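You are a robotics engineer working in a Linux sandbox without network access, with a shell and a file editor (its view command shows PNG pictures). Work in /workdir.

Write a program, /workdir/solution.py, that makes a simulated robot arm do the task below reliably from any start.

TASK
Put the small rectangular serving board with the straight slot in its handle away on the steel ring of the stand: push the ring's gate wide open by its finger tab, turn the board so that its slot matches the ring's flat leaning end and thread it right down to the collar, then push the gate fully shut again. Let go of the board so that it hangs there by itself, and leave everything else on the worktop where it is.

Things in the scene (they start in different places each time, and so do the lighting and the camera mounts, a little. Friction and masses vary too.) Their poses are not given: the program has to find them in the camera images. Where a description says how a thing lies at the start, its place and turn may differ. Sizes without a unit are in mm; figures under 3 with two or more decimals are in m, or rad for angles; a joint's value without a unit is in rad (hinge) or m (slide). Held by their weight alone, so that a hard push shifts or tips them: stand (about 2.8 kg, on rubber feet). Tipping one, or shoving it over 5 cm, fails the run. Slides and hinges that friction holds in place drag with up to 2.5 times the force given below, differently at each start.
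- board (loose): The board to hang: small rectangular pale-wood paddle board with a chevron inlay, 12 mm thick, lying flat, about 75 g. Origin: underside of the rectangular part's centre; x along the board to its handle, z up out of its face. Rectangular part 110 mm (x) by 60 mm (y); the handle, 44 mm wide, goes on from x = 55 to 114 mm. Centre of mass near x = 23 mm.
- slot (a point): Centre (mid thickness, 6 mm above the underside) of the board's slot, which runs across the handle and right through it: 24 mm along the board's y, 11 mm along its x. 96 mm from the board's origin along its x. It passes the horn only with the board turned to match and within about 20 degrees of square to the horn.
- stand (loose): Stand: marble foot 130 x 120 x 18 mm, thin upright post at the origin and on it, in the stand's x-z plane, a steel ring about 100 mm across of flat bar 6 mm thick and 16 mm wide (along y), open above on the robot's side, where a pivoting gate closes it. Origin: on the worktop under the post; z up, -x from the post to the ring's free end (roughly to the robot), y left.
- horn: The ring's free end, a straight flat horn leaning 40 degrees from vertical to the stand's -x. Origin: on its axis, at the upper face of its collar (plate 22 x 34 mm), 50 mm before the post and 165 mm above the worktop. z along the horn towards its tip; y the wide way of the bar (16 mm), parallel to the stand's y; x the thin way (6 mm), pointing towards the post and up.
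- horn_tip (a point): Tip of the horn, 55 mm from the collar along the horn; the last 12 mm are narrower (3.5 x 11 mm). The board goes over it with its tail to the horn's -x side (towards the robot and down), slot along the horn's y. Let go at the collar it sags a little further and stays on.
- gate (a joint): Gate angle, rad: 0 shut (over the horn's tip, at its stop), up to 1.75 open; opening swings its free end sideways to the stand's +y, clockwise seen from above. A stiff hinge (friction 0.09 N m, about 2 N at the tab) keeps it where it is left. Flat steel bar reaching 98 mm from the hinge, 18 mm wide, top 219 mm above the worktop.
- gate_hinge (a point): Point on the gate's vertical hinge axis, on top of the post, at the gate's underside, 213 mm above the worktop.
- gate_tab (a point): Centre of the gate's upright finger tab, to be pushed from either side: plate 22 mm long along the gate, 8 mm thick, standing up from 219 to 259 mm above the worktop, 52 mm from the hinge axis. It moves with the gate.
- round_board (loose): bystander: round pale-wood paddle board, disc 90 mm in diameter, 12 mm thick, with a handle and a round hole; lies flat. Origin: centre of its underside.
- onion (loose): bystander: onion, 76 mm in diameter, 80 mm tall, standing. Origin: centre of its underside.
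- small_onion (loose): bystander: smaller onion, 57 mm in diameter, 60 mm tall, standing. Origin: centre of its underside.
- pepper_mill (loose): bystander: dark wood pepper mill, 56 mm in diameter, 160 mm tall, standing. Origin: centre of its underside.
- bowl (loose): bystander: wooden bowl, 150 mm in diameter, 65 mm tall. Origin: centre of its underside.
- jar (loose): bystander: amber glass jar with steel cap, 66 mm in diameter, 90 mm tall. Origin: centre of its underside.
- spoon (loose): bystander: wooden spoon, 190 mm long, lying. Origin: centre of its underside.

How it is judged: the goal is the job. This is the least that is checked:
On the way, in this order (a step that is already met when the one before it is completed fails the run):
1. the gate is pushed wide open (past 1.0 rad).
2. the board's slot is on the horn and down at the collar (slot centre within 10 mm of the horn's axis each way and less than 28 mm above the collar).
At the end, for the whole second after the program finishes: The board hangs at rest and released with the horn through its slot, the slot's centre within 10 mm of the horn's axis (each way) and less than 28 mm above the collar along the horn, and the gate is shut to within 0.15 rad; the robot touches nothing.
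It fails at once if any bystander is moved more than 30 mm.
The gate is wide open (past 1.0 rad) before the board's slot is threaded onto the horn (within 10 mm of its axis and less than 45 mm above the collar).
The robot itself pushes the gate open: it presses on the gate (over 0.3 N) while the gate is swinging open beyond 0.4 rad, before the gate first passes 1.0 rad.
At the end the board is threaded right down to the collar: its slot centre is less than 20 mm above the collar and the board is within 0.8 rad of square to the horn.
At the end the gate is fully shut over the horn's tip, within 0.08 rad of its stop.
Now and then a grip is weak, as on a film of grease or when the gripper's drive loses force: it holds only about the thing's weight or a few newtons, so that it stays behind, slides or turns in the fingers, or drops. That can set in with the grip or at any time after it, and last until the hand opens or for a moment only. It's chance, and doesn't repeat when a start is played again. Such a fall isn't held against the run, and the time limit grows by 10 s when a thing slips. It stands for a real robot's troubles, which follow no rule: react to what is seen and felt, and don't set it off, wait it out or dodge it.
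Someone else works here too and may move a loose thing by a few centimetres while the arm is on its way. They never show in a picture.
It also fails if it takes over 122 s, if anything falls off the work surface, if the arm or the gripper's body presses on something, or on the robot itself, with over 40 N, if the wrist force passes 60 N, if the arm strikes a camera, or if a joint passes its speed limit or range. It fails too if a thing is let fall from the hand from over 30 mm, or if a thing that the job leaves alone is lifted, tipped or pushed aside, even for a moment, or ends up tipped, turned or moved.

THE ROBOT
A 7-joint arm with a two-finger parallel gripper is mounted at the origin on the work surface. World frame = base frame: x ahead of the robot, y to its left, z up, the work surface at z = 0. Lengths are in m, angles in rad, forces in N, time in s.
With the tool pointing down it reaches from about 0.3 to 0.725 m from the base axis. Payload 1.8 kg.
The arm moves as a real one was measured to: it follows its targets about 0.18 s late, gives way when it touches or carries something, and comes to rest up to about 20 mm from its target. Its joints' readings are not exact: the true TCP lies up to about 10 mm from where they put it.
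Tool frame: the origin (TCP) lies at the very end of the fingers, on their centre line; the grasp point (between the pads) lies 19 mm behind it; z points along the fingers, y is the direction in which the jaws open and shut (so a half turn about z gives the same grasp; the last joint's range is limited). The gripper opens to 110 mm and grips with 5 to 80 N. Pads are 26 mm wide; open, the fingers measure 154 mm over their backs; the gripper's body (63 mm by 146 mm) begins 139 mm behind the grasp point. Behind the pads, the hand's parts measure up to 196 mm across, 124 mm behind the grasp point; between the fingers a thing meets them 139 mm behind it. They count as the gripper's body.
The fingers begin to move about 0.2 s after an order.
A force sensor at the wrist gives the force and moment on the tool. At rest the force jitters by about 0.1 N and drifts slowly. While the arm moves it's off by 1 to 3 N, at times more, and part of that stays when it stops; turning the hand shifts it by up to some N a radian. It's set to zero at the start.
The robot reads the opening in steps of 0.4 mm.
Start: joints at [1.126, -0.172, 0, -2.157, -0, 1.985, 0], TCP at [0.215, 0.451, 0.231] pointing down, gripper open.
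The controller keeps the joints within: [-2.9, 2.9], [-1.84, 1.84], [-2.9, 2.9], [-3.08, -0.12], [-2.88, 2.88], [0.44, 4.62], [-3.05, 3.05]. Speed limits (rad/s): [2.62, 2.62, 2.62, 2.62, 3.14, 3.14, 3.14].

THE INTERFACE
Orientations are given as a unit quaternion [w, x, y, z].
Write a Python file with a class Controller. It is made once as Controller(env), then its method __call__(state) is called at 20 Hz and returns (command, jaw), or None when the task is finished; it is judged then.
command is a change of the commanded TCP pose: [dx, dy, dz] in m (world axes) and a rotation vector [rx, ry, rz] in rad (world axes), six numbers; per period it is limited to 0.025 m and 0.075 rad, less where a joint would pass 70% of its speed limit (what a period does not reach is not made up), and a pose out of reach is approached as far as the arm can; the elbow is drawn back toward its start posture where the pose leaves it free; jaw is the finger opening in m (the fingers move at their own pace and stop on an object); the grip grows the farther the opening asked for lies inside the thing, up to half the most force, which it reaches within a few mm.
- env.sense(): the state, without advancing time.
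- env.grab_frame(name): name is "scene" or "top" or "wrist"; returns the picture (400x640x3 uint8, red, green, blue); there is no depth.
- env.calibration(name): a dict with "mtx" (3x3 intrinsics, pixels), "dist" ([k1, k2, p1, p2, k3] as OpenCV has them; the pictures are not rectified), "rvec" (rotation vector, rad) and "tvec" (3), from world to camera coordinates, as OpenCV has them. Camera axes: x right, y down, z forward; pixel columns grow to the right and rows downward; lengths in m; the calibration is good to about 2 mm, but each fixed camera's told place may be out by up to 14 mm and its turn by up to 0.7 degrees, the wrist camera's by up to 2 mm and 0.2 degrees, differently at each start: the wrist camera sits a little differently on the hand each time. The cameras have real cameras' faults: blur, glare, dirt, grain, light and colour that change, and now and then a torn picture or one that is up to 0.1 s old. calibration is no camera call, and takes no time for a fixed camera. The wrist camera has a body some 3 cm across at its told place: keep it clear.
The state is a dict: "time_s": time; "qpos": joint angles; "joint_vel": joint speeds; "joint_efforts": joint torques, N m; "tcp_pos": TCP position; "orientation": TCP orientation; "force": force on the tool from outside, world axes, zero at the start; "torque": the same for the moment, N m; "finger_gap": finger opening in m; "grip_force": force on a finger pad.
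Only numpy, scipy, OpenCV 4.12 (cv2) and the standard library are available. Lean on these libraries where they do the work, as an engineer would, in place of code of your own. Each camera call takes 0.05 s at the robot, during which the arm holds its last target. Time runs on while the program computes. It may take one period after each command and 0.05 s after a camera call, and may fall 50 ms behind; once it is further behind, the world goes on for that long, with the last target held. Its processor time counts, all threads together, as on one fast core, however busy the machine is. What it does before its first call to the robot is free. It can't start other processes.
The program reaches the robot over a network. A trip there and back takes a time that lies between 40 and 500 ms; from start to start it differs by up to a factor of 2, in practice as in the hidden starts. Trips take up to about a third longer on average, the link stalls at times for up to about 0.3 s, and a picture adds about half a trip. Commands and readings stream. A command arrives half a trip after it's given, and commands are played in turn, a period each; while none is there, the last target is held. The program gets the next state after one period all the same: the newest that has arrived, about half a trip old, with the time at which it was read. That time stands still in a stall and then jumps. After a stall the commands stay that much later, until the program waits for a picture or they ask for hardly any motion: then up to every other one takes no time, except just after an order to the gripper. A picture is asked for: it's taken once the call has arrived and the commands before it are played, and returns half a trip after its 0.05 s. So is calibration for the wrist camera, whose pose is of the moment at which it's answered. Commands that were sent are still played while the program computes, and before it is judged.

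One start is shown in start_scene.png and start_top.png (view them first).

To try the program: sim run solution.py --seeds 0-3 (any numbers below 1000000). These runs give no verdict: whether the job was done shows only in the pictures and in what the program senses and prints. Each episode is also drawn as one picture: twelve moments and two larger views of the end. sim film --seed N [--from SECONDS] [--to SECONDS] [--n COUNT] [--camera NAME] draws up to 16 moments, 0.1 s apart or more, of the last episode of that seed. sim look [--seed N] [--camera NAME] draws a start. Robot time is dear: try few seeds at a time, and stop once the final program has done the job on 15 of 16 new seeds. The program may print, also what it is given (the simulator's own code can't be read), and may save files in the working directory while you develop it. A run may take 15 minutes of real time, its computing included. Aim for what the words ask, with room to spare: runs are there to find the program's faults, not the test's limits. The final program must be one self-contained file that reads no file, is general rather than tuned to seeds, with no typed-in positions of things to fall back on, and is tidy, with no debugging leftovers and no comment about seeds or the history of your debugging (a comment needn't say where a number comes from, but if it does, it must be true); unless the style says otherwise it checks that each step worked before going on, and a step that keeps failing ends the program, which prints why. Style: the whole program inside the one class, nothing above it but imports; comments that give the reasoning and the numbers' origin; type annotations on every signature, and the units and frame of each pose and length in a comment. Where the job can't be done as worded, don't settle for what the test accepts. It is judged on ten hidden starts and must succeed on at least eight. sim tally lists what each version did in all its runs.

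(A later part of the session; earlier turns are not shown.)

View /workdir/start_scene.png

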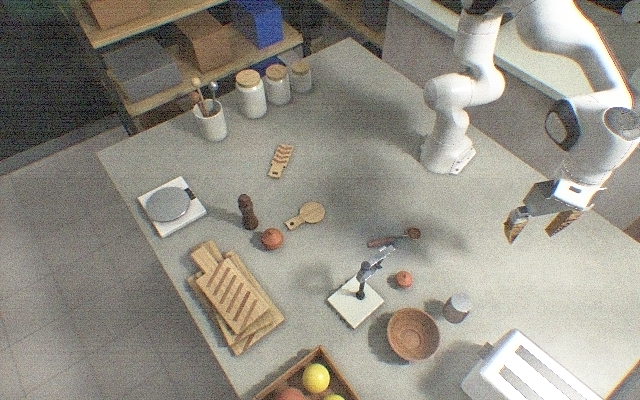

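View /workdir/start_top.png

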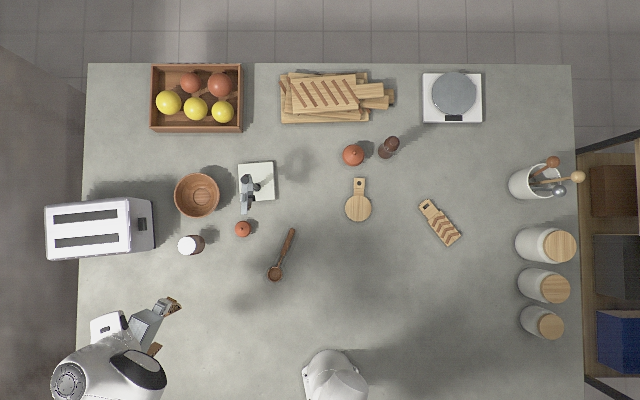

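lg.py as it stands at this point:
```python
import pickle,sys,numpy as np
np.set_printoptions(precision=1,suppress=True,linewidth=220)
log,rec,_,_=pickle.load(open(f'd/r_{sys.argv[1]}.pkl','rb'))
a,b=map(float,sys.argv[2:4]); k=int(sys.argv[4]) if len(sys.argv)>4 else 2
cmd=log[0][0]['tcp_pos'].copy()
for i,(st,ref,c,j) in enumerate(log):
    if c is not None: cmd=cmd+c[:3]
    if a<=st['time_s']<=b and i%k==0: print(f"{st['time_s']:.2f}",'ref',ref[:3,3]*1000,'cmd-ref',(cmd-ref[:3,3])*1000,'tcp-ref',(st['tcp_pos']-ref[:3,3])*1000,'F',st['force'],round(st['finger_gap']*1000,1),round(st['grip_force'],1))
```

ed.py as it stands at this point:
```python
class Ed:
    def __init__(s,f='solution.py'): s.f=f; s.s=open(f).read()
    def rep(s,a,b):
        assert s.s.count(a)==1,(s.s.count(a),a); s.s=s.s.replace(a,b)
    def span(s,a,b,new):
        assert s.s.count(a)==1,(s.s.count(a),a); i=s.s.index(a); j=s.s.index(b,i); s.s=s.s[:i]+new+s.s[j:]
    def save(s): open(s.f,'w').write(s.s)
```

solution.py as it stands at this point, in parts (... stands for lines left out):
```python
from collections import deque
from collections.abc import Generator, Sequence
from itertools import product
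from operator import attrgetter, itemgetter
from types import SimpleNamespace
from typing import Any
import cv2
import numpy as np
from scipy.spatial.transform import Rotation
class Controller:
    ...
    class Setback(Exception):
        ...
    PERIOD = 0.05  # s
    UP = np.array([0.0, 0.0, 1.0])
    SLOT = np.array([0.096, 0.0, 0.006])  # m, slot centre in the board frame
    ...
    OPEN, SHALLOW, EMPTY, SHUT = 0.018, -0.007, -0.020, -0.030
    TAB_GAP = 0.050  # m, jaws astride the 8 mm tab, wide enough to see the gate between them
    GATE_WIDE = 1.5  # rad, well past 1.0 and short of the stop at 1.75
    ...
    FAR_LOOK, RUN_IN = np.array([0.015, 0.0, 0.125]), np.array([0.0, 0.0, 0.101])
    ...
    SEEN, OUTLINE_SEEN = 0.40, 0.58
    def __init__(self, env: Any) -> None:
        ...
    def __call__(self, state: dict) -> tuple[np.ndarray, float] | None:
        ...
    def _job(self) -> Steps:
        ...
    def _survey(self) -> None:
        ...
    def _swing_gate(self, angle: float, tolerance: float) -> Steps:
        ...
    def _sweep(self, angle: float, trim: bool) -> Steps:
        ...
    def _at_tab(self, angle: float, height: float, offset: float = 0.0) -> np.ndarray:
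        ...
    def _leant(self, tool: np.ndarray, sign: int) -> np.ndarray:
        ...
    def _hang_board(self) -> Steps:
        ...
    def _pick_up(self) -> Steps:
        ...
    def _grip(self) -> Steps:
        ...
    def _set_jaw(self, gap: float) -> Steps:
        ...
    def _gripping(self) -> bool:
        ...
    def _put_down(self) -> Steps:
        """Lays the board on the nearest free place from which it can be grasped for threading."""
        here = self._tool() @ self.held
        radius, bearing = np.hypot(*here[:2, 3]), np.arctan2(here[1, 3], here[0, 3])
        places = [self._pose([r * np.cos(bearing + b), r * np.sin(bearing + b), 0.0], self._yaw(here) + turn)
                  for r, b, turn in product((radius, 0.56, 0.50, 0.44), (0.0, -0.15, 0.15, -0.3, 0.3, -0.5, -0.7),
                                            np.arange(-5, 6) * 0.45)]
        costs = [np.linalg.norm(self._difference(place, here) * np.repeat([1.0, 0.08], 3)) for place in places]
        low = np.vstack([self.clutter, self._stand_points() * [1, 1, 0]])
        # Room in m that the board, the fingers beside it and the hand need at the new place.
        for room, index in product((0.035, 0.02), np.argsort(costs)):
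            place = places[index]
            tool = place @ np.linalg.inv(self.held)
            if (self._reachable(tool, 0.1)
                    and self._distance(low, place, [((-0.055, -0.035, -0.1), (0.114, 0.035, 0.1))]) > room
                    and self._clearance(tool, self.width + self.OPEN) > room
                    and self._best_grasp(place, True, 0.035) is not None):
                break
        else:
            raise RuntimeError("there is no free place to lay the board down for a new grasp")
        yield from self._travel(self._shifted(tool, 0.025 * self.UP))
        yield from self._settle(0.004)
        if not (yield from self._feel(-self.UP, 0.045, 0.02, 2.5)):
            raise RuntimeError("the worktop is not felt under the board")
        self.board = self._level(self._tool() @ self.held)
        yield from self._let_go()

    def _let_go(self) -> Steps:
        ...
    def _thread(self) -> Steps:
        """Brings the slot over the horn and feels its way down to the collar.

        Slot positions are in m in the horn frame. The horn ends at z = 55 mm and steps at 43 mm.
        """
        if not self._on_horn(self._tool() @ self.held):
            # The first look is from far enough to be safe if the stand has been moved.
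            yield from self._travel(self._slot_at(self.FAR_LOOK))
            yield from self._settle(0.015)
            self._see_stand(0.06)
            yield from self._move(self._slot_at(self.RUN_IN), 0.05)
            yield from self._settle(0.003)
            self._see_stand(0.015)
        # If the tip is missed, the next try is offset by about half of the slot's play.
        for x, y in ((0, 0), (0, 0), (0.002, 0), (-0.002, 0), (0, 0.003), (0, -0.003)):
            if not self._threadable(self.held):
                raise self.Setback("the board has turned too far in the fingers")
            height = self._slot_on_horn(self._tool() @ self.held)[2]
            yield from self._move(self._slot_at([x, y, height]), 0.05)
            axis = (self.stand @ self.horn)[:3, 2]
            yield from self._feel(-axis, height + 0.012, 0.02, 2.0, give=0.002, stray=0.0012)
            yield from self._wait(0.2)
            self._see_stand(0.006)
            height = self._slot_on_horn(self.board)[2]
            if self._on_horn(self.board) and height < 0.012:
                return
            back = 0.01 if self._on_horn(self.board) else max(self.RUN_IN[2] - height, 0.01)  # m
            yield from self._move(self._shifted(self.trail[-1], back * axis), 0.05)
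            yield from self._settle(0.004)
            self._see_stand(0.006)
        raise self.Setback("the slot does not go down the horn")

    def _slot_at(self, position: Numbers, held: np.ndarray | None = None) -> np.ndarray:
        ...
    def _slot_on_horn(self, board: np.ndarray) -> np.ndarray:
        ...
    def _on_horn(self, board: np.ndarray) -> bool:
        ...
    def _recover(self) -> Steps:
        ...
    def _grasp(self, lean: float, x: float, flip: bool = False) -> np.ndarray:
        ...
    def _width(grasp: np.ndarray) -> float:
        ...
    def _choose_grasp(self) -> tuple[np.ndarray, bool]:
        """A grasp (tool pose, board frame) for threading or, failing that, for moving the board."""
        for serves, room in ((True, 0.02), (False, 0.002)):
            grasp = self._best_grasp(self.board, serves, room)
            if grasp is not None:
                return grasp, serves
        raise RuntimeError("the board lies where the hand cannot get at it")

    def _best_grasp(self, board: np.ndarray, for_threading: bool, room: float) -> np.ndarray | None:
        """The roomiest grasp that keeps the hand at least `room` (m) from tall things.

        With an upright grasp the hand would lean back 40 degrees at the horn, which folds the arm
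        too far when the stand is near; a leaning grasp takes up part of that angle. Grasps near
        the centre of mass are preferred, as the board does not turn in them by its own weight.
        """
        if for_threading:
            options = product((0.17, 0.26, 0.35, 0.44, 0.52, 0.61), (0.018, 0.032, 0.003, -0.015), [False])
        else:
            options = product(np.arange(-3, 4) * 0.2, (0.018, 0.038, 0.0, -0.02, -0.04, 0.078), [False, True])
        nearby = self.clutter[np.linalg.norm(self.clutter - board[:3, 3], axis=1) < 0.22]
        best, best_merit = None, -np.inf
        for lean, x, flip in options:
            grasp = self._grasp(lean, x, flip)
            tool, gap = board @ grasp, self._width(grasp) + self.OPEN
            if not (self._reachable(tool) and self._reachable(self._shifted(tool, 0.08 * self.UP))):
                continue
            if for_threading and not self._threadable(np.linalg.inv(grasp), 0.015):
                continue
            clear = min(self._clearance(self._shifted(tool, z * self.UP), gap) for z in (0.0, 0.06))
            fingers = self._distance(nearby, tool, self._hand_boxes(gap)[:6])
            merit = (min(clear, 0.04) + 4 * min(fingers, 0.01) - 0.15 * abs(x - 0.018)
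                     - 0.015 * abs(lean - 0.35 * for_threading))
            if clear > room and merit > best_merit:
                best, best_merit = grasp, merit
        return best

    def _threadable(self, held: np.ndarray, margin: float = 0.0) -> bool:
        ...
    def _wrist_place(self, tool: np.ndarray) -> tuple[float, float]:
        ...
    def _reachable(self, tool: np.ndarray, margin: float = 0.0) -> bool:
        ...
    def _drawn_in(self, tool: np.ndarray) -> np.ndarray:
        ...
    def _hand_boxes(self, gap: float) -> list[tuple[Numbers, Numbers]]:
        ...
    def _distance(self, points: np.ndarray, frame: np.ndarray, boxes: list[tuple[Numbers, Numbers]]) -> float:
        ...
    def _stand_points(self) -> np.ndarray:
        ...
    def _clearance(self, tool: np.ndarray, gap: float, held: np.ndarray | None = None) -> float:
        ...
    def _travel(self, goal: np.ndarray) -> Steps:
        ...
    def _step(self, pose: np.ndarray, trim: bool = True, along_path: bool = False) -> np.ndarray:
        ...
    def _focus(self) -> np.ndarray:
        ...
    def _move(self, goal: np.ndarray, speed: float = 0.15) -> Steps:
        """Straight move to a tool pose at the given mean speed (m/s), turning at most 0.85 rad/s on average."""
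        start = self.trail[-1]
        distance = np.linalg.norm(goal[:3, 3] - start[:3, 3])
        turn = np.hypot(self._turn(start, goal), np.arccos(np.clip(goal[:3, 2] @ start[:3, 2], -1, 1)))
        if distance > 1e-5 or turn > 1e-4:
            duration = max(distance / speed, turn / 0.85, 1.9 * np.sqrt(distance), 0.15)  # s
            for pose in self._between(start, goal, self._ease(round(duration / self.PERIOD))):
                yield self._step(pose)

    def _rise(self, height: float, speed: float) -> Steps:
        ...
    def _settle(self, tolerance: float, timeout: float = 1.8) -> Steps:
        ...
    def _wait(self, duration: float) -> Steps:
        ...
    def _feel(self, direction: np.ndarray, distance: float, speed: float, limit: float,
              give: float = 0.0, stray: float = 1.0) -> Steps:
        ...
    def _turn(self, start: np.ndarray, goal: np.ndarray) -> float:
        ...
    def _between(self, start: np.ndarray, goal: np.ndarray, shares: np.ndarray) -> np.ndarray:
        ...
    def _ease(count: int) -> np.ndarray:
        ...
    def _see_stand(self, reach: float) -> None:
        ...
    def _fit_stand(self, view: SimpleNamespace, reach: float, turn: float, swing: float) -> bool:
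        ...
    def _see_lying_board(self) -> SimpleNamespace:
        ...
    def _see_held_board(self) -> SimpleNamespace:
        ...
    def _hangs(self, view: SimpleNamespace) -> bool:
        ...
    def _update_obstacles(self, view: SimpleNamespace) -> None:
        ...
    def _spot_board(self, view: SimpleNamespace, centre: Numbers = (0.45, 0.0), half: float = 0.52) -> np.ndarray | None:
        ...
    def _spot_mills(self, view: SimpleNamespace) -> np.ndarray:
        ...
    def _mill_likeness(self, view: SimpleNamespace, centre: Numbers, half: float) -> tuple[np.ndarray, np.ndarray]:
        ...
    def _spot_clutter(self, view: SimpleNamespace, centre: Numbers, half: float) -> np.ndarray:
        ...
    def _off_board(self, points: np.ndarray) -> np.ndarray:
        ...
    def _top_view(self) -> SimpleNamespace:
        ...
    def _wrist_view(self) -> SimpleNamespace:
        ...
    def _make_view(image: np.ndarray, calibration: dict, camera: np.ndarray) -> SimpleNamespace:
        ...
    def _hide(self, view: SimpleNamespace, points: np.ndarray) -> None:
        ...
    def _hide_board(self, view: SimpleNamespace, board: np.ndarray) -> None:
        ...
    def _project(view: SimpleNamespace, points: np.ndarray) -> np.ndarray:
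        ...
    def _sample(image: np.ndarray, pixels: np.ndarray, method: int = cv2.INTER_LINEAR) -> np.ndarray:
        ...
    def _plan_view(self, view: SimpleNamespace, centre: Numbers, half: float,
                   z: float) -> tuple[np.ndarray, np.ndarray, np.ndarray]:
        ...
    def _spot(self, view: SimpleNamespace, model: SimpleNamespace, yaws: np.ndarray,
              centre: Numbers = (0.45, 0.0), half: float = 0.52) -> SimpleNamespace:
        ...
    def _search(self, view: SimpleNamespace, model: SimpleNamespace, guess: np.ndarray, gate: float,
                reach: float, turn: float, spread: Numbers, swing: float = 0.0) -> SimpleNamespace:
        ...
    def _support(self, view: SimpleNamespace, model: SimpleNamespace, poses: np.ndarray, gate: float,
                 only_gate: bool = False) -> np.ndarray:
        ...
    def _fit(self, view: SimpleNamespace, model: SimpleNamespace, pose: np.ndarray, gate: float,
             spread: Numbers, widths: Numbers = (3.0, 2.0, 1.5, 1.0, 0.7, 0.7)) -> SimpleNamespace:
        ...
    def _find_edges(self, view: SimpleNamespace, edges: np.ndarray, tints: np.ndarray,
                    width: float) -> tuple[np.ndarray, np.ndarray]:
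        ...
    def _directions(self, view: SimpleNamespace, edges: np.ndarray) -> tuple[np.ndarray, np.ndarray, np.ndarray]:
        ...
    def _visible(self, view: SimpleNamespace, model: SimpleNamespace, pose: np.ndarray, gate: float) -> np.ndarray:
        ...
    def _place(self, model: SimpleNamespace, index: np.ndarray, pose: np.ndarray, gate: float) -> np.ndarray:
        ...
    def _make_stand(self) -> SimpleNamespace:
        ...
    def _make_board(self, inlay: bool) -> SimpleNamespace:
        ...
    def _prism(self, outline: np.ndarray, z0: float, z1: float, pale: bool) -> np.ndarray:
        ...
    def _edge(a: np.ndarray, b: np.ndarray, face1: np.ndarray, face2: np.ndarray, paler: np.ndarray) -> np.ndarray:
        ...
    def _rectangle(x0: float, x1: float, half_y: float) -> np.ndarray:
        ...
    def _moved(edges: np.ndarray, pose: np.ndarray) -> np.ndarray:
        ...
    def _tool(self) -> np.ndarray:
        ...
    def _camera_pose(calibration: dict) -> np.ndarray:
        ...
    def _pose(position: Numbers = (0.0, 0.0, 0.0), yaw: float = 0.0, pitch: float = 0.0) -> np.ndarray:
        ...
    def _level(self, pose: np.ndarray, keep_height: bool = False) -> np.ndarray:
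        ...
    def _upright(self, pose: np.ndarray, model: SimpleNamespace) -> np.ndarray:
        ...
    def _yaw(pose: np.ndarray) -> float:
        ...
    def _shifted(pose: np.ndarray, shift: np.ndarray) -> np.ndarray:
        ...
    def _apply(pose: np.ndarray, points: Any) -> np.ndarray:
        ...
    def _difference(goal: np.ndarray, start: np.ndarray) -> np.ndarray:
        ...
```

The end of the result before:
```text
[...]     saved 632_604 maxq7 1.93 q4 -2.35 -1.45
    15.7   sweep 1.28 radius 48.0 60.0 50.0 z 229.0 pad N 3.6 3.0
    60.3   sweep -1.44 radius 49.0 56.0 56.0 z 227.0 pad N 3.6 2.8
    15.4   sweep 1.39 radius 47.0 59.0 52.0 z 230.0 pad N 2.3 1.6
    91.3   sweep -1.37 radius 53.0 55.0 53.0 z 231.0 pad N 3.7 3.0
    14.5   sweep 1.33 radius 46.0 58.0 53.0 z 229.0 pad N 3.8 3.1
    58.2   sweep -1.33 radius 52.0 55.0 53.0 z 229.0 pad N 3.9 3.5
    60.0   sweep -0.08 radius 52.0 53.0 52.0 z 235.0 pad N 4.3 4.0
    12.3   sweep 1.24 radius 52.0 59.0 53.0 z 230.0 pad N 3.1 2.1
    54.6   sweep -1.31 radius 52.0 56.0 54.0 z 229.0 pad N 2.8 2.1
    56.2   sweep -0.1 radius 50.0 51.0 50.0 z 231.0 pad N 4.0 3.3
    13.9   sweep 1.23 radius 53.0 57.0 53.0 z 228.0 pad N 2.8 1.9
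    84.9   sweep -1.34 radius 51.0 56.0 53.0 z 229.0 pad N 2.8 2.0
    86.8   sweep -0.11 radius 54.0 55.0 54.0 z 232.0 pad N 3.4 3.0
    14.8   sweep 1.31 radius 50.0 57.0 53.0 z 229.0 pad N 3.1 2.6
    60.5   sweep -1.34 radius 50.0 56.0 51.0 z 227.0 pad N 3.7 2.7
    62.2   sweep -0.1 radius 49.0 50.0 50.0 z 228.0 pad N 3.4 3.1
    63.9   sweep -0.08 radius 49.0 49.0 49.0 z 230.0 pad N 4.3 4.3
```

```bash
cd /workdir; awk '/^seed 106:/,/saved/' last.txt | cut -c1-200; awk '/^seed 109:/,/saved/' last.txt | cut -c1-200 | sed -n 9,34p; python3 lg.py 628_658 66 77 4 | cut -c1-140; python3 vw.py 628_658 63 71 73 76.8 79.6 95.5
```

View /workdir/m.png

```text
seed 106: ran (97.17 s, 2.66 s of it while the program computed)
  peaks (forces smoothed over 0.04 s; joint_speed as a share of its limit): {'wrist_N': 8.33, 'joint_speed': 0.49}
  printed:
    lag 9
    1.1 survey stand [0.6283 0.0699] -0.03 0.06 board [ 0.6577 -0.0641] 3.09 mills [ 0.6892 -0.1831]
    7.1 stand S0.85x1 tip [547.7  69.5 205.5] [-0.028 -0.016 -0.01 ] gate 0.031
    10.9 feel False from 9.3 err0 [-0.7 -2.5 -0.6] tcp [574.3  71.  230.8] Fmax 0.9 Fend [ 0.5 -0.4 -0.2]
    15.4   sweep 1.39 radius 47.0 59.0 52.0 z 230.0 pad N 2.3 1.6
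    15.9 stand S0.86x1 tip [547.3  70.3 205.3] [-0.018 -0.018 -0.016] gate 1.446
    16.9 grasp False x 0.018 lean 0.2 flip True clear 0.037 tips 0.056 [0.49 0.05]
    21.0 lying B0.91x1 P0.90x1 [662.5 -67.1  -1.6] [3.098 0.    0.   ]
    21.0 mills [ 0.6972 -0.1842]
    21.0 grasp False x 0.018 lean 0.2 flip True clear 0.039 tips 0.055 [0.49 0.07]
    23.7 lying B0.91x1 P0.94x1 [661.5 -63.4  -1. ] [3.102 0.    0.   ]
    27.1 feel True from 24.0 err0 [-3.5  3.8 -5.3] tcp [643.8 -62.7   3.7] Fmax 7.3 Fend [-0.9  0.1  1.3]
    The grip is weak at 28 s.
    32.3 picked False B0.87x4 gap 0.0548 grip 40.0 [-79.2   0.2 -15.7] [ 3.142  0.194 -3.136]
    38.5 feel True from 36.2 err0 [-1.5 -0.1  0.6] tcp [ 531.3 -135.4    4.8] Fmax 7.0 Fend [-1.4  0.8  4.9]
    41.0 put down [ 0.5466 -0.1363 -0.    ] 3.1003667965493613
    41.0 grasp True x 0.018 lean 0.35 flip False clear 0.13 tips 0.068 [ 0.35 -2.87]
    48.1 lying B0.84x1 P0.81x1 [ 545.8 -135.3    0.3] [3.103 0.    0.   ]
    51.1 feel True from 48.4 err0 [-1.2  0.  -2. ] tcp [ 526.7 -135.4    2.2] Fmax 8.4 Fend [-4.   1.1  4.8]
    54.8 picked True B0.81x4 gap 0.0555 grip 40.0 [ 72.2   1.  -31.2] [ 0.006  0.365 -3.133]
    60.6 stand S0.86x1 B0.83x4 tip [549.   77.5 209.3] [-0.014 -0.003 -0.007] gate 1.444 slot [  7.3  -8.6 124.6] inhand [ 70.8   1.2 -29.4] [ 0.005  0.367 -3.137]
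    63.0 stand S0.85x1 B0.82x4 tip [548.8  77.6 209.2] [-0.013 -0.001 -0.006] gate 1.442 slot [-1.5  0.7 99.1] inhand [ 70.6   1.2 -27.8] [ 0.005  0.359 -3.135]
    70.2   path [ 0.1 -0.6 79.6] [-0.4 -0.1 70.3] [ 0.1  0.  60.6] [-0.2  0.8 49.1] [-0.   1.  30.3] Fside 1.3
    70.2 feel False from 63.3 err0 [ 1.2 -0.9  0.9] tcp [533.5  76.7 109.1] Fmax 1.3 Fend [-0.2 -0.1 -0.9]
    70.9 stand S0.78x1 B0.75x23 tip [548.7  79.  206.8] [-0.011 -0.001 -0.013] gate 1.447 slot [ 0.2 -1.5 12.8] inhand [ 61.5   1.  -48.2] [-0.     0.651  3.136]
    73.6 stand S0.79x1 B0.71x4 tip [549.1  79.3 206.6] [-0.013 -0.001 -0.012] gate 1.446 slot [-4.  -1.4 14.2] inhand [ 58.7   0.8 -35.3] [ 0.004  0.564 -3.135]
    76.0   path [ 0.2 -5.8 27.7] [ 0.2 -5.8 27.7] [ 0.2 -5.8 27.7] [ 0.2 -5.8 27.7] [ 0.2 -5.8 27.7] Fside 2.5
    76.0 feel True from 74.0 err0 [-7.4  1.8 13. ] tcp [528.3  79.4 124.4] Fmax 4.0 Fend [-2.1 -1.4  3. ]
    76.7 stand S0.66x1 B0.76x4 tip [547.9  74.  209.2] [-0.013 -0.003 -0.001] gate 1.443 slot [-0.4  4.9  5.3] inhand [ 57.2   0.9 -39.1] [ 0.001  0.612 -3.137]
    79.6 hangs True S0.79x1 B0.72x10 [-2.   2.7  9.5] [ 0.017 -0.407 -0.012]
    84.0 stand S0.82x1 tip [547.9  69.4 205. ] [-0.023 -0.018 -0.012] gate 1.453
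    86.8 feel False from 85.3 err0 [ 2.1 -1.  -0.3] tcp [627.2 123.5 227.9] Fmax 0.8 Fend [ 0.2  0.2 -0.4]
    91.3   sweep -1.37 radius 53.0 55.0 53.0 z 231.0 pad N 3.7 3.0
    91.9 stand S0.84x1 tip [547.3  70.7 204.6] [-0.021 -0.012 -0.011] gate 0.015
    95.0 stand S0.87x1 tip [549.3  72.7 206.7] [-0.023 -0.009 -0.008] gate -0.015
    95.5 hangs True S0.86x1 B0.77x10 [-2.   3.7  9.4] [ 0.012 -0.378 -0.008]
    Done: the board hangs at the collar and the gate is shut.
    saved 628_658 maxq7 2.69 q4 -2.72 -1.53
    14.4 stand S0.87x1 tip [425.6 223.4 204. ] [-0.1   -0.014 -0.008] gate 1.427
    15.3 grasp False x -0.04 lean -0.4 flip False clear 0.04 tips 0.013 [ 0.55 -1.46]
    19.3 lying B0.89x1 P0.89x1 [ 652.8 -196.2    1.2] [-1.481  0.     0.   ]
    19.3 mills [ 0.748  -0.2091]
    19.3 grasp False x -0.04 lean -0.4 flip False clear 0.04 tips 0.049 [ 0.55 -1.45]
    22.6 lying B0.86x1 P0.91x1 [ 652.8 -192.1    1. ] [-1.479  0.     0.   ]
    26.2 feel True from 22.8 err0 [-3.7  4.3 -6.2] tcp [ 649.7 -151.5    7.3] Fmax 5.3 Fend [-0.1  0.5  0.7]
    29.9 picked False B0.89x4 gap 0.0533 grip 40.0 [118.2   2.6  64.5] [ 0.001 -0.477  3.131]
    36.2 feel True from 33.8 err0 [-5.3  1.6  0.3] tcp [657.3 -52.7   9. ] Fmax 7.5 Fend [-1.   0.6  4. ]
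    39.8 put down [ 0.6582 -0.0914  0.    ] -1.4853533338052778
    39.8 grasp True x -0.015 lean 0.26 flip False clear 0.037 tips 0.013 [ 0.6  -1.24]
    44.3 lying B0.85x1 P0.84x1 [654.3 -93.2  -3. ] [-1.492  0.     0.   ]
    47.6 feel True from 44.6 err0 [ 1.6 -2.8 -8.3] tcp [654.6 -78.1   0.8] Fmax 6.2 Fend [-1.5  0.4  2.5]
    The grip is weak at 49 s.
    53.4 picked True B0.80x4 gap 0.0555 grip 40.0 [106.    2.6 -30.9] [-0.001  0.27   3.138]
    59.7 stand S0.81x1 B0.81x4 tip [428.8 230.6 209.1] [-0.086 -0.001 -0.003] gate 1.437 slot [  9.6  -5.1 127.5] inhand [105.6   2.5 -32.8] [0.    0.283 3.132]
    61.6 stand S0.79x1 B0.81x4 tip [428.3 231.5 209.9] [-0.099  0.001 -0.003] gate 1.422 slot [  0.3   0.4 101.5] inhand [105.7   2.5 -32.9] [-0.002  0.281  3.122]
    69.3   path [-2.7  1.6 80.1] [ 0.8 -0.4 69.9] [-0.3 -0.5 60.9] [-1.  -1.2 48.7] [-0.5  0.  29.8] Fside 1.2
    69.3 feel True from 61.9 err0 [ 0.3  1.2 -0.4] tcp [386.2 238.6  87.7] Fmax 4.8 Fend [-4.  -0.4  2. ]
    70.0 stand S0.83x1 B0.75x4 tip [426.2 231.2 209.6] [-0.092  0.01  -0.002] gate 1.423 slot [-0.1  3.3  8.4] inhand [ 99.6   2.8 -47.8] [-0.001  0.438  3.114]
    73.3 hangs True S0.78x1 B0.81x10 [-2.   3.2 10.1] [ 0.007 -0.402 -0.008]
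    77.6 stand S0.84x1 tip [426.5 223.3 204.2] [-0.102 -0.014 -0.008] gate 1.422
    80.5 feel False from 78.9 err0 [ 2.4 -0.8 -1.6] tcp [507.3 270.1 227.1] Fmax 1.4 Fend [-0.5 -0.6 -1. ]
    84.9   sweep -1.34 radius 51.0 56.0 53.0 z 229.0 pad N 2.8 2.0
    85.4 stand S0.86x1 tip [427.3 222.8 203.5] [-0.099 -0.019 -0.009] gate 0.075
    86.8   sweep -0.11 radius 54.0 55.0 54.0 z 232.0 pad N 3.4 3.0
66.10 ref [489.6  78.9 161.8] cmd-ref [10.2  1.6  6.5] tcp-ref [-7.6  0.3  8.5] F [ 0.1 -0.1 -1.1] 55.5 38.9
66.30 ref [492.2  78.8 158.7] cmd-ref [10.2  1.6  6.5] tcp-ref [-7.5  0.5  8.7] F [-0.   0.1 -0.6] 55.5 38.9
66.48 ref [494.8  78.8 155.6] cmd-ref [10.1  1.6  6.4] tcp-ref [-7.6  0.6  9.2] F [ 0.3  0.1 -0.7] 55.5 38.9
66.70 ref [497.3  78.7 152.6] cmd-ref [10.1  1.5  6.4] tcp-ref [-7.4  0.8  8.9] F [ 0.3 -0.2 -0.7] 55.5 38.9
66.90 ref [499.9  78.7 149.5] cmd-ref [10.2  1.3  6.4] tcp-ref [-7.5  1.1  8.9] F [ 0.1 -0.1 -0.3] 55.5 38.9
67.08 ref [502.5  78.6 146.5] cmd-ref [10.2  0.9  6.4] tcp-ref [-7.8  1.4  9.2] F [-0.   0.2 -0.7] 55.5 38.9
67.30 ref [505.1  78.6 143.4] cmd-ref [10.3  0.5  6.5] tcp-ref [-7.9  1.6  9. ] F [-0.4  0.2 -1. ] 55.5 38.9
67.50 ref [507.6  78.5 140.3] cmd-ref [10.4  0.1  6.5] tcp-ref [-8.1  1.7  9.2] F [-0.4  0.5 -0.6] 55.5 38.9
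67.70 ref [510.2  78.5 137.3] cmd-ref [10.5 -0.3  6.5] tcp-ref [-8.   1.8  9.4] F [-0.5  0.1 -0.2] 55.5 38.9
67.89 ref [512.8  78.4 134.2] cmd-ref [10.4 -0.7  6.4] tcp-ref [-8.1  1.9  9.7] F [-0.  -0.2 -0.5] 55.5 38.9
68.10 ref [515.4  78.4 131.1] cmd-ref [10.5 -1.1  6.4] tcp-ref [-8.1  1.9  9.6] F [-0.1  0.1 -0.2] 55.5 38.9
68.30 ref [517.9  78.3 128.1] cmd-ref [10.7 -1.4  6.5] tcp-ref [-8.2  1.5  9.3] F [-0.2 -0.1 -0.2] 55.5 38.9
68.49 ref [520.5  78.3 125. ] cmd-ref [10.8 -1.4  6.5] tcp-ref [-8.1  0.9  9.3] F [-0.2 -0.1 -0.6] 55.5 38.9
68.70 ref [523.1  78.2 122. ] cmd-ref [10.8 -1.4  6.5] tcp-ref [-8.   0.3  9.2] F [ 0.2 -0.1 -0.8] 55.5 38.9
68.90 ref [525.6  78.2 118.9] cmd-ref [10.9 -1.4  6.6] tcp-ref [-8.  -0.1  9.3] F [-0.3 -0.1 -0.7] 55.5 38.9
69.09 ref [528.2  78.1 115.8] cmd-ref [11.  -1.4  6.6] tcp-ref [-8.2 -0.3  9.4] F [-0.7 -0.4 -0.6] 55.5 38.9
69.29 ref [530.8  78.1 112.8] cmd-ref [11.1 -1.4  6.6] tcp-ref [-8.2 -0.5  9.4] F [-0.3 -0.4 -0.7] 55.5 38.9
69.49 ref [533.3  78.  109.7] cmd-ref [11.2 -1.4  6.7] tcp-ref [-8.2 -0.8  9.4] F [-0.1  0.1 -1.1] 55.5 38.9
69.70 ref [534.6  78.  108.2] cmd-ref [11.3 -1.3  6.7] tcp-ref [-6.8 -1.1  7.7] F [-0.7  0.1 -0.8] 55.5 38.9
69.90 ref [534.6  78.  108.2] cmd-ref [11.3 -1.3  6.7] tcp-ref [-4.2 -1.3  4.7] F [-0.3 -0.  -0.8] 55.5 38.9
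70.10 ref [534.6  78.  108.2] cmd-ref [11.3 -1.3  6.7] tcp-ref [-1.8 -1.4  1.7] F [ 0.  -0.2 -0.8] 55.5 38.9
70.28 ref [534.6  78.  108.2] cmd-ref [11.3 -1.3  6.7] tcp-ref [-0.8 -1.2  0.7] F [-0.6 -0.1 -0.9] 55.5 38.9
71.22 ref [529.1  78.1 114.7] cmd-ref [11.7 -0.9  6.2] tcp-ref [ 4.7 -1.4 -5.8] F [-0.6  0.1 -0.9] 55.1 38.9
71.41 ref [528.2  78.1 115.8] cmd-ref [11.9 -0.7  6. ] tcp-ref [ 5.6 -1.4 -6.9] F [-0.6 -0.1 -0.6] 55.1 38.9
71.61 ref [528.2  78.1 115.8] cmd-ref [11.9 -0.6  6.1] tcp-ref [ 5.6 -1.3 -6.9] F [-0.6 -0.4 -1.1] 55.1 38.9
71.81 ref [528.2  78.1 115.8] cmd-ref [11.5 -0.5  6.3] tcp-ref [ 5.7 -1.1 -6.7] F [-1.4 -0.5 -1.6] 55.1 38.9
72.02 ref [528.2  78.1 115.8] cmd-ref [ 6.6 -0.2 12.1] tcp-ref [ 5.7 -1.  -6.7] F [-1.3 -0.5 -1.3] 55.1 38.9
72.22 ref [528.2  78.1 115.8] cmd-ref [ 4.7 -0.1 14.3] tcp-ref [ 5.7 -0.8 -6.7] F [-1.  -0.7 -1.7] 55.1 38.9
72.41 ref [528.2  78.1 115.8] cmd-ref [ 2.9 -0.  15.7] tcp-ref [ 5.6 -0.5 -5.5] F [-1.4 -0.3 -2.8] 55.1 38.9
72.62 ref [528.2  78.1 115.8] cmd-ref [ 0.9 -0.3 16.5] tcp-ref [ 4.6 -0.1 -2.1] F [-1.7  0.  -2.2] 55.1 38.9
72.82 ref [528.2  78.1 115.8] cmd-ref [ 0.3 -0.5 15. ] tcp-ref [ 3.4 -0.   0.7] F [-1.4 -0.2 -2.2] 55.1 38.9
73.02 ref [528.2  78.1 115.8] cmd-ref [ 0.2 -0.5 14.6] tcp-ref [ 2.1 -0.2  2.7] F [-1.3  0.3 -2.2] 55.1 38.9
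73.79 ref [525.7  78.6 122.3] cmd-ref [ 0.1 -0.3 12.3] tcp-ref [ 3.6 -1.  -2.8] F [-0.9  0.1 -1.8] 55.1 38.9
74.00 ref [521.9  79.4 132.5] cmd-ref [-0.2 -0.2 10.3] tcp-ref [  7.4  -1.8 -13. ] F [-1.   0.  -1.6] 55.1 38.9
74.19 ref [522.7  79.3 131.6] cmd-ref [0.7 0.5 9.7] tcp-ref [  3.1  -3.6 -12.9] F [-0.7 -0.2 -1.4] 55.1 38.9
74.40 ref [523.6  79.3 130.9] cmd-ref [6.  4.5 5.8] tcp-ref [-8.1 -6.   3.1] F [ 1.  -0.1  0.1] 55.1 38.9
74.58 ref [524.5  79.3 130. ] cmd-ref [7.8 6.3 1.1] tcp-ref [-9.  -4.9 10.1] F [-1.5 -0.3 -1. ] 54.8 40.0
74.79 ref [525.3  79.2 129.1] cmd-ref [8.2 6.3 1.2] tcp-ref [-6.2 -2.2  6.2] F [ 0.1 -0.4 -1.2] 54.8 40.0
74.99 ref [527.6  79.1 126.8] cmd-ref [9.1 5.7 2. ] tcp-ref [-5.   0.6  3.3] F [-0.4 -0.9 -0.5] 54.8 40.0
75.20 ref [528.5  78.9 126.1] cmd-ref [9.7 5.9 2.5] tcp-ref [-3.7  0.5  0.7] F [-0.8 -0.5 -0.4] 54.8 40.0
75.40 ref [530.2  78.8 124.3] cmd-ref [9.6 5.9 2.5] tcp-ref [-3.3  0.6  2.1] F [-2.1 -0.4 -0.3] 54.8 40.0
75.59 ref [525.3  79.2 129.1] cmd-ref [9.7 5.9 2.6] tcp-ref [ 2.3  0.1 -3.8] F [-3.2 -0.3  0.8] 54.8 40.0
75.80 ref [525.3  79.2 129.1] cmd-ref [9.7 5.9 2.6] tcp-ref [ 2.7  0.1 -4.4] F [-3.2 -0.4  1.2] 54.8 40.0
76.00 ref [525.3  79.2 129.1] cmd-ref [9.7 5.9 2.6] tcp-ref [ 3.   0.2 -4.7] F [-3.2 -1.1  1.2] 54.8 40.0
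76.20 ref [525.3  79.2 129.1] cmd-ref [9.7 5.9 2.6] tcp-ref [ 3.   0.1 -4.7] F [-3.2 -1.1  1.4] 54.8 40.0
76.96 ref [525.3  79.2 129.1] cmd-ref [9.7 5.9 2.6] tcp-ref [ 3.   0.2 -4.7] F [-3.3 -1.3  1.3] 54.8 40.0
```

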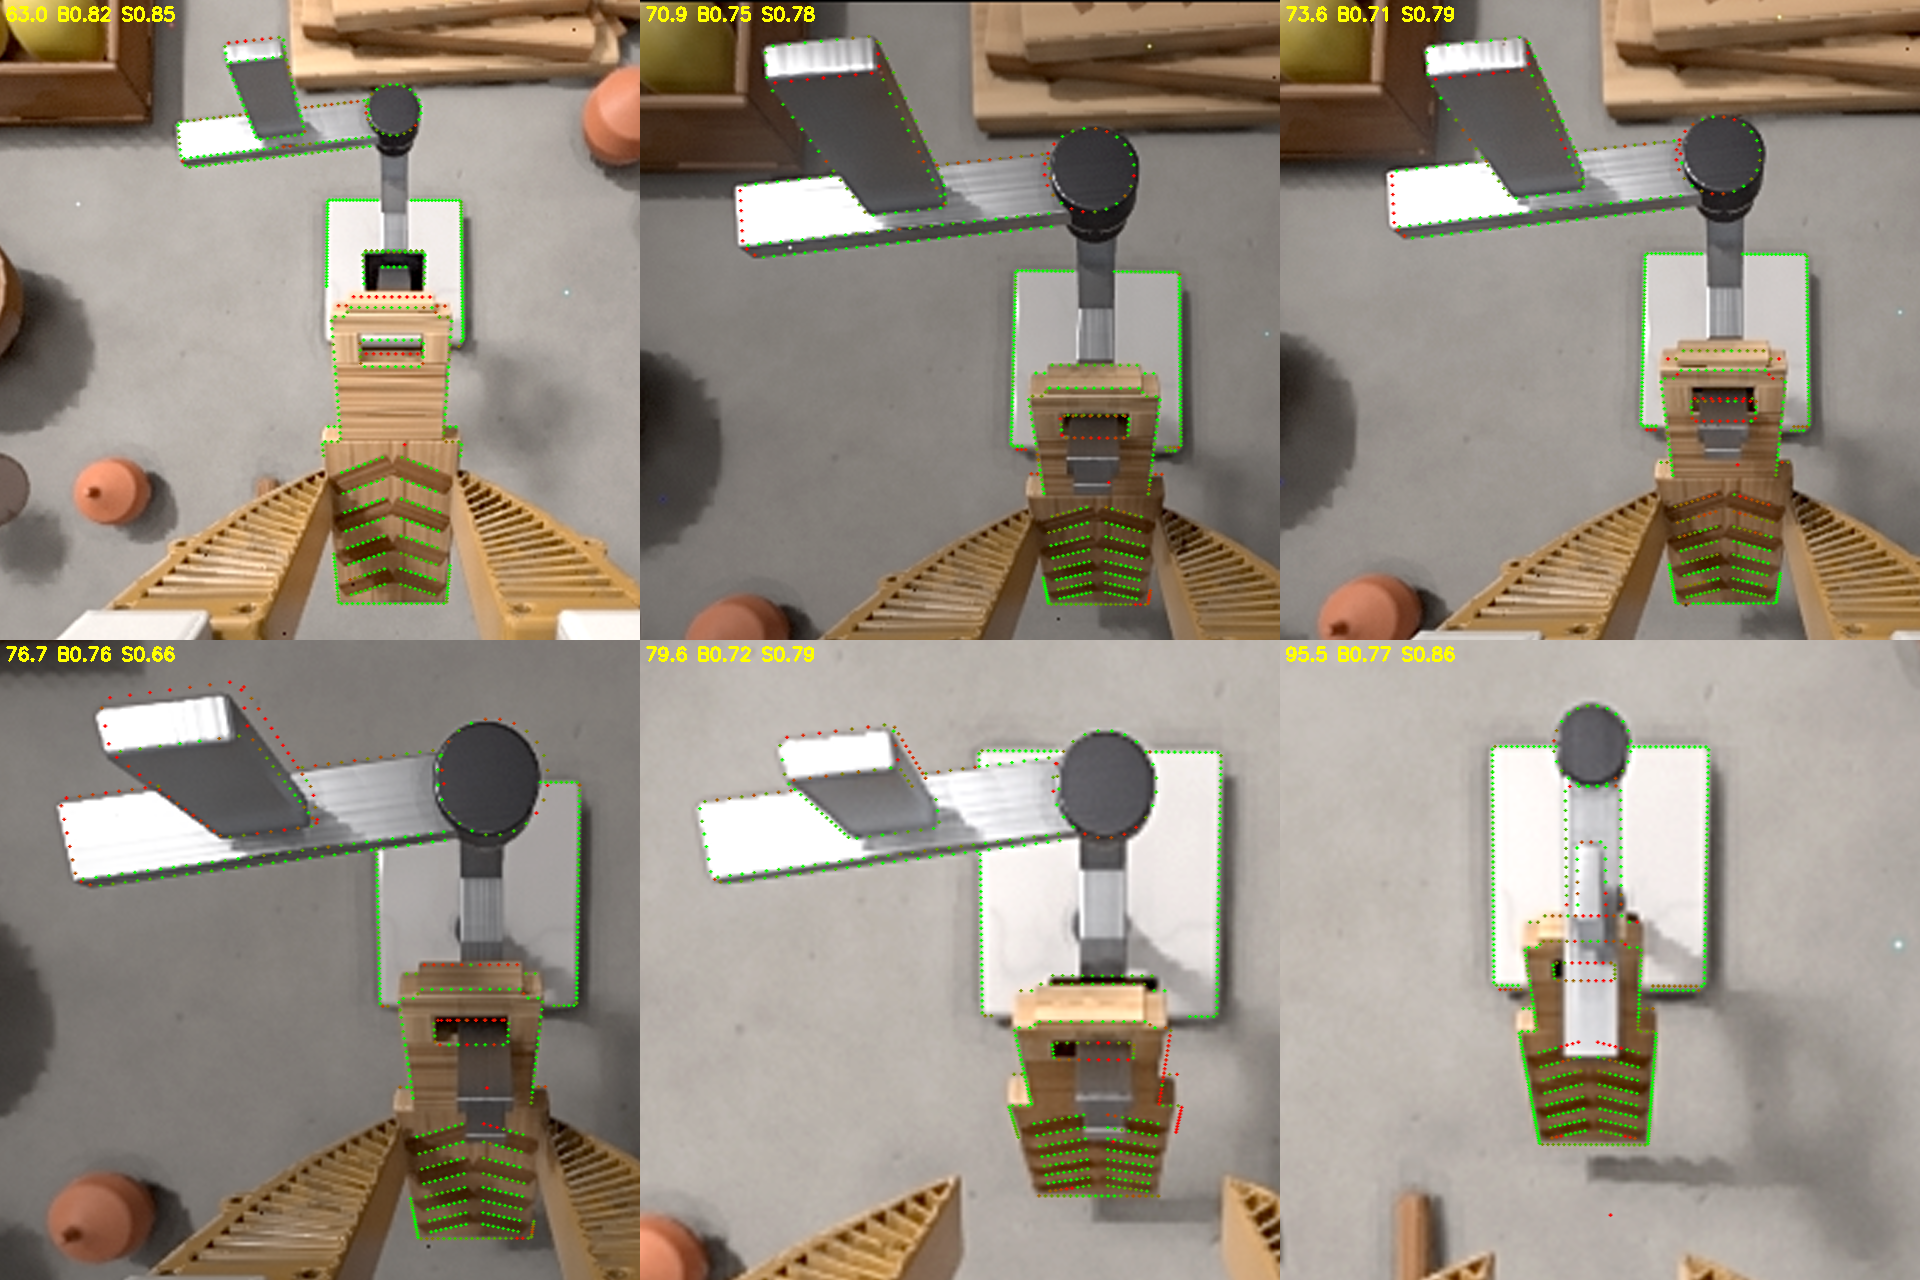

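```bash
cd /workdir; python3 - <<'E'
from ed import Ed
e=Ed()
e.rep("if self._on_horn(self.board) and height < 0.012:","if self._on_horn(self.board) and height < 0.015:")
e.rep('''at the given mean speed (m/s), turning at most 0.85 rad/s on average."""''','''at a mean speed (m/s); a slow move also turns slowly.

        A mean of 0.85 rad/s peaks just under the command limit of 1.5 rad/s.
        """''')
e.rep("turn / 0.85,","turn / min(0.85, speed / 0.15),")
e.rep("self._best_grasp(place, True, 0.035)","self._best_grasp(place, True, 0.035, 0.15)")
e.rep("for_threading: bool, room: float) -> np.ndarray | None:","for_threading: bool, room: float,\n                    margin: float = 0.0) -> np.ndarray | None:")
e.rep("if not (self._reachable(tool) and self._reachable(self._shifted(tool, 0.08","if not (self._reachable(tool, margin) and self._reachable(self._shifted(tool, 0.08")
e.save()
E
cat > inj.py <<'E'
_Dev=Controller
class Controller(_Dev):
    inj=None
    def __call__(s,st):
        r=super().__call__(st)
        if s.inj is None and s.held is not None:
            sl=s._slot_on_horn(s._tool()@s.held)
            mode={493:'carry',565:'tip',620:'half',671:'far'}.get(int(s.tag.split('_')[0]),'carry')
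            if {'carry':0.15<np.linalg.norm(sl)<0.3,'far':np.linalg.norm(sl)<0.11,'tip':np.linalg.norm(sl)<0.082,'half':np.linalg.norm(sl)<0.042}[mode]:
                s.inj=8; s.P('INJECT',mode,st['tcp_pos'])
        if s.inj and r is not None:
            s.inj-=1; return r[0],0.066
        return r
E
cat solution.py devtail.py inj.py > devi.py; sim run devi.py --seeds 3,11,4 | tee lasti.txt | awk '/^seed/||/peaks/{print;p=0;next} /INJECT/{p=1} p' | cut -c1-200
```

```text
seed 3: ran (113.63 s, 3.82 s of it while the program computed)
  peaks (forces smoothed over 0.04 s; joint_speed as a share of its limit): {'wrist_N': 10.74, 'joint_speed': 0.54}; upsets: ['board was moved 25 mm at 20.6 s']
    37.1 INJECT carry [ 0.4968 -0.1854  0.1318]
    Setback at 38 s: the board has slipped out of the fingers.
    41.2 hangs False B0.17x10 [ -91.1 -358.7 -132.2] [ 1.969 -0.327  0.643]
    41.2 grasp False x 0.018 lean 0.0 flip False clear 0.077 tips 0.017 [0.34 0.87]
    45.0 lying B0.90x1 P0.93x1 [417.2  -6.8   1. ] [0.89 0.   0.  ]
    45.0 mills [ 0.7756 -0.2378]
    45.0 grasp False x 0.018 lean 0.0 flip False clear 0.079 tips 0.011 [0.34 0.87]
    47.7 lying B0.88x1 P0.90x1 [416.3  -2.9   0.4] [0.896 0.    0.   ]
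    51.1 feel True from 47.9 err0 [-3.2  4.5 -3.9] tcp [427.8  11.1  -0.5] Fmax 9.6 Fend [-4.4 -0.3  6.2]
    55.0 picked False B0.85x4 gap 0.0562 grip 40.0 [77.8 -0.1 -6.9] [-0.004  0.008 -3.141]
    61.8 feel True from 59.4 err0 [-0.7  1.7 -1.9] tcp [ 373.1 -196.7    0.1] Fmax 12.7 Fend [-0.5  0.8  2.8]
    64.3 put down [ 0.3549 -0.1968  0.    ] -0.0050185243317143104
    64.3 grasp True x 0.018 lean 0.44 flip False clear 0.183 tips 0.062 [0.48 0.36]
    68.5 lying B0.82x1 P0.81x1 [ 354.3 -199.4    0.4] [-0.009  0.     0.   ]
    72.5 feel True from 68.7 err0 [ 1.5 -2.8 -6. ] tcp [ 375.5 -200.9    1.7] Fmax 6.7 Fend [-0.5  0.1  5.4]
    75.7 picked True B0.78x4 gap 0.0555 grip 40.0 [ 66.   -0.  -35.3] [-0.001  0.445 -3.141]
    79.7 stand S0.78x1 B0.81x4 tip [413.3 185.7 209.9] [ 0.062 -0.001 -0.004] gate 1.434 slot [ 10.9  -4.9 122.9] inhand [ 66.   0. -34.] [-0.01   0.436  3.119]
    81.7 stand S0.78x1 B0.79x4 tip [412.8 187.  209.7] [ 0.058 -0.003 -0.005] gate 1.429 slot [  0.5  -2.  101.3] inhand [ 66.    0.1 -34.4] [-0.011  0.437  3.112]
    89.2   path [-0.3  0.1 80.6] [-0.6  0.  69.5] [-0.9 -0.5 61.4] [-1.7 -1.  48.9] [ 0.7  0.8 30.5] Fside 0.9
    89.2 feel True from 82.0 err0 [ 0.3  2.5 -1.1] tcp [392.5 188.2 116.2] Fmax 4.9 Fend [-3.8 -0.1  3. ]
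    89.9 stand S0.71x1 B0.79x4 tip [412.5 188.7 207.2] [ 0.059 -0.002 -0.008] gate 1.432 slot [-0.5 -0.1  8.7] inhand [ 61.9   0.3 -40.8] [-0.011  0.553  3.117]
    93.0 hangs True S0.76x1 B0.82x10 [-2.   0.4 12.6] [ 0.003 -0.391 -0.002]
    97.5 stand S0.80x1 tip [415.6 180.2 205.3] [ 0.05  -0.009 -0.   ] gate 1.403
    101.4 feel False from 99.8 err0 [-2.3 -0.   2.9] tcp [486.8 237.3 229.5] Fmax 0.8 Fend [ 0.1 -0.  -0.3]
    105.7   sweep -1.32 radius 51.0 56.0 54.0 z 230.0 pad N 3.7 3.6
    106.3 stand S0.87x1 tip [413.5 181.  205.1] [ 0.05  -0.012 -0.007] gate 0.082
    107.6   sweep -0.11 radius 53.0 53.0 53.0 z 232.0 pad N 5.9 5.9
    108.1 stand S0.90x1 tip [412.6 180.3 204.5] [ 0.053 -0.014 -0.005] gate 0.013
    111.3 stand S0.84x1 tip [414.  183.7 208.2] [ 0.053 -0.009 -0.002] gate 0.01
    111.9 hangs True S0.84x1 B0.82x10 [-2.   1.1  9.2] [ 0.005 -0.388 -0.009]
    Done: the board hangs at the collar and the gate is shut.
    saved 493_562 maxq7 2.17 q4 -2.86 -1.67
seed 11: ran (112.32 s, 3.39 s of it while the program computed)
  peaks (forces smoothed over 0.04 s; joint_speed as a share of its limit): {'wrist_N': 9.59, 'joint_speed': 0.64}
    36.1 INJECT tip [0.4212 0.2319 0.1676]
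    Setback at 37 s: the board has slipped out of the fingers.
    39.8 hangs False B0.24x10 [-133.6    1.1  -97. ] [0.005 0.703 0.005]
    39.8 grasp False x 0.078 lean -0.4 flip True clear 0.052 tips 0.031 [0.36 1.99]
    44.5 lying B0.89x1 P0.92x1 [417.5 222.3   0.2] [-0.548  0.     0.   ]
    44.5 mills [ 0.8433 -0.1122]
    44.5 grasp False x -0.04 lean -0.2 flip False clear 0.068 tips 0.009 [ 0.34 -1.26]
    51.3 lying B0.84x1 P0.87x1 [411.4 225.3  -1.2] [-0.549  0.     0.   ]
    55.0 feel True from 51.6 err0 [-5.1  3.2 -3.7] tcp [380.9 248.2   2. ] Fmax 10.5 Fend [-1.3 -0.7  3.2]
    57.9 picked False B0.89x4 gap 0.0577 grip 40.0 [131.8   3.1  26. ] [ 0.014 -0.199 -3.138]
    64.3 feel True from 61.7 err0 [-3.3 -0.2 -2. ] tcp [345.8 396.6   2.1] Fmax 6.2 Fend [-1.2 -0.8  6.1]
    67.3 put down [ 0.3487  0.3583 -0.    ] -1.4629899296394693
    67.3 grasp True x 0.018 lean 0.35 flip False clear 0.074 tips 0.02 [ 0.34 -2.01]
    71.4 lying B0.86x1 P0.87x1 [346.7 356.9  -1.6] [-1.466  0.     0.   ]
    74.3 feel True from 71.6 err0 [-2.3 -1.9 -3.2] tcp [350.6 341.2   3.1] Fmax 8.5 Fend [-2.1 -2.   4.1]
    77.7 picked True B0.82x4 gap 0.0573 grip 40.0 [ 74.3   1.3 -28.4] [ 0.001  0.367 -3.125]
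    81.0 stand S0.81x1 B0.83x4 tip [493.5 175.9 208.5] [-0.046 -0.004 -0.004] gate 1.391 slot [ 20.5  38.8 123.4] inhand [ 74.3   1.  -30.1] [ 0.     0.37  -3.126]
    84.3 stand S0.82x1 B0.78x4 tip [492.  175.8 207.4] [-0.044 -0.005 -0.006] gate 1.397 slot [  2.2  -0.7 100.5] inhand [ 73.8   1.2 -30.9] [ 0.001  0.381 -3.128]
    91.0   path [ 1.2  0.3 80. ] [-0.4  0.1 70.5] [-0.6  0.2 61. ] [-0.3  0.6 49.3] [-0.7  0.9 30.1] Fside 1.0
    91.0 feel True from 84.6 err0 [-2.9  1.2 -0.1] tcp [465.2 177.8 116.6] Fmax 4.4 Fend [-2.8 -0.5  2.3]
    91.6 stand S0.72x1 B0.76x4 tip [490.9 176.3 207.1] [-0.044 -0.002 -0.006] gate 1.395 slot [1.5 1.5 8. ] inhand [ 72.1   1.4 -34.3] [ 0.003  0.433 -3.129]
    94.3 hangs True S0.78x1 B0.80x10 [-2.   1.4  9.2] [ 0.012 -0.388 -0.003]
    98.3 stand S0.86x1 tip [493.  170.2 204.6] [-0.055 -0.01  -0.007] gate 1.388
    101.0 feel False from 99.4 err0 [ 2.2 -0.6 -3.3] tcp [570.7 220.9 228.9] Fmax 1.0 Fend [-0.1  0.4 -0.6]
    105.3   sweep -1.31 radius 50.0 57.0 50.0 z 228.0 pad N 4.5 3.8
    105.8 stand S0.89x1 tip [491.  168.6 203. ] [-0.051 -0.015 -0.01 ] gate 0.075
    107.1   sweep -0.1 radius 47.0 48.0 47.0 z 233.0 pad N 5.2 4.8
    107.4 stand S0.86x1 tip [491.1 168.5 203. ] [-0.052 -0.015 -0.011] gate 0.01
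    110.3 stand S0.78x1 tip [493.8 170.5 204.6] [-0.052 -0.007 -0.007] gate 0.011
    110.8 hangs True S0.84x1 B0.77x10 [-2.   2.2  7.9] [ 0.007 -0.395  0.005]
    Done: the board hangs at the collar and the gate is shut.
    saved 565_580 maxq7 2.51 q4 -2.73 -1.45
seed 4: ran (64.01 s, 2.13 s of it while the program computed)
  peaks (forces smoothed over 0.04 s; joint_speed as a share of its limit): {'wrist_N': 7.01, 'joint_speed': 0.52}
    41.7 INJECT half [0.4995 0.2316 0.1459]
    Setback at 43 s: the board has slipped out of the fingers.
    45.5 hangs True S0.81x1 B0.81x10 [-2.   0.7  7.9] [ 0.005 -0.405  0.011]
    49.9 stand S0.82x1 tip [552.9 209.3 203.6] [-0.25  -0.012 -0.001] gate 1.44
    52.6 feel False from 51.1 err0 [-1.3 -0.8 -0.1] tcp [639.5 242.  226.4] Fmax 1.3 Fend [-1.   0.1 -0.4]
    57.0   sweep -1.36 radius 51.0 58.0 51.0 z 231.0 pad N 2.7 2.1
    57.4 stand S0.82x1 tip [551.6 212.1 203.4] [-0.248 -0.013 -0.005] gate 0.065
    58.6   sweep -0.1 radius 49.0 50.0 49.0 z 233.0 pad N 3.0 3.0
    58.9 stand S0.89x1 tip [551.7 212.1 203.3] [-0.247 -0.012 -0.007] gate 0.014
    62.1 stand S0.87x1 tip [554.3 213.9 205.7] [-0.252 -0.012 -0.003] gate -0.013
    62.4 hangs True S0.88x1 B0.78x10 [-2.   1.   7.9] [-0.002 -0.395  0.01 ]
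    Done: the board hangs at the collar and the gate is shut.
    saved 620_515 maxq7 2.27 q4 -2.55 -1.41
seed 3 drawn, picture: /workdir/pics/film_31_3.png
seed 4 drawn, picture: /workdir/pics/film_31_4.png
seed 11 drawn, picture: /workdir/pics/film_31_11.png
```

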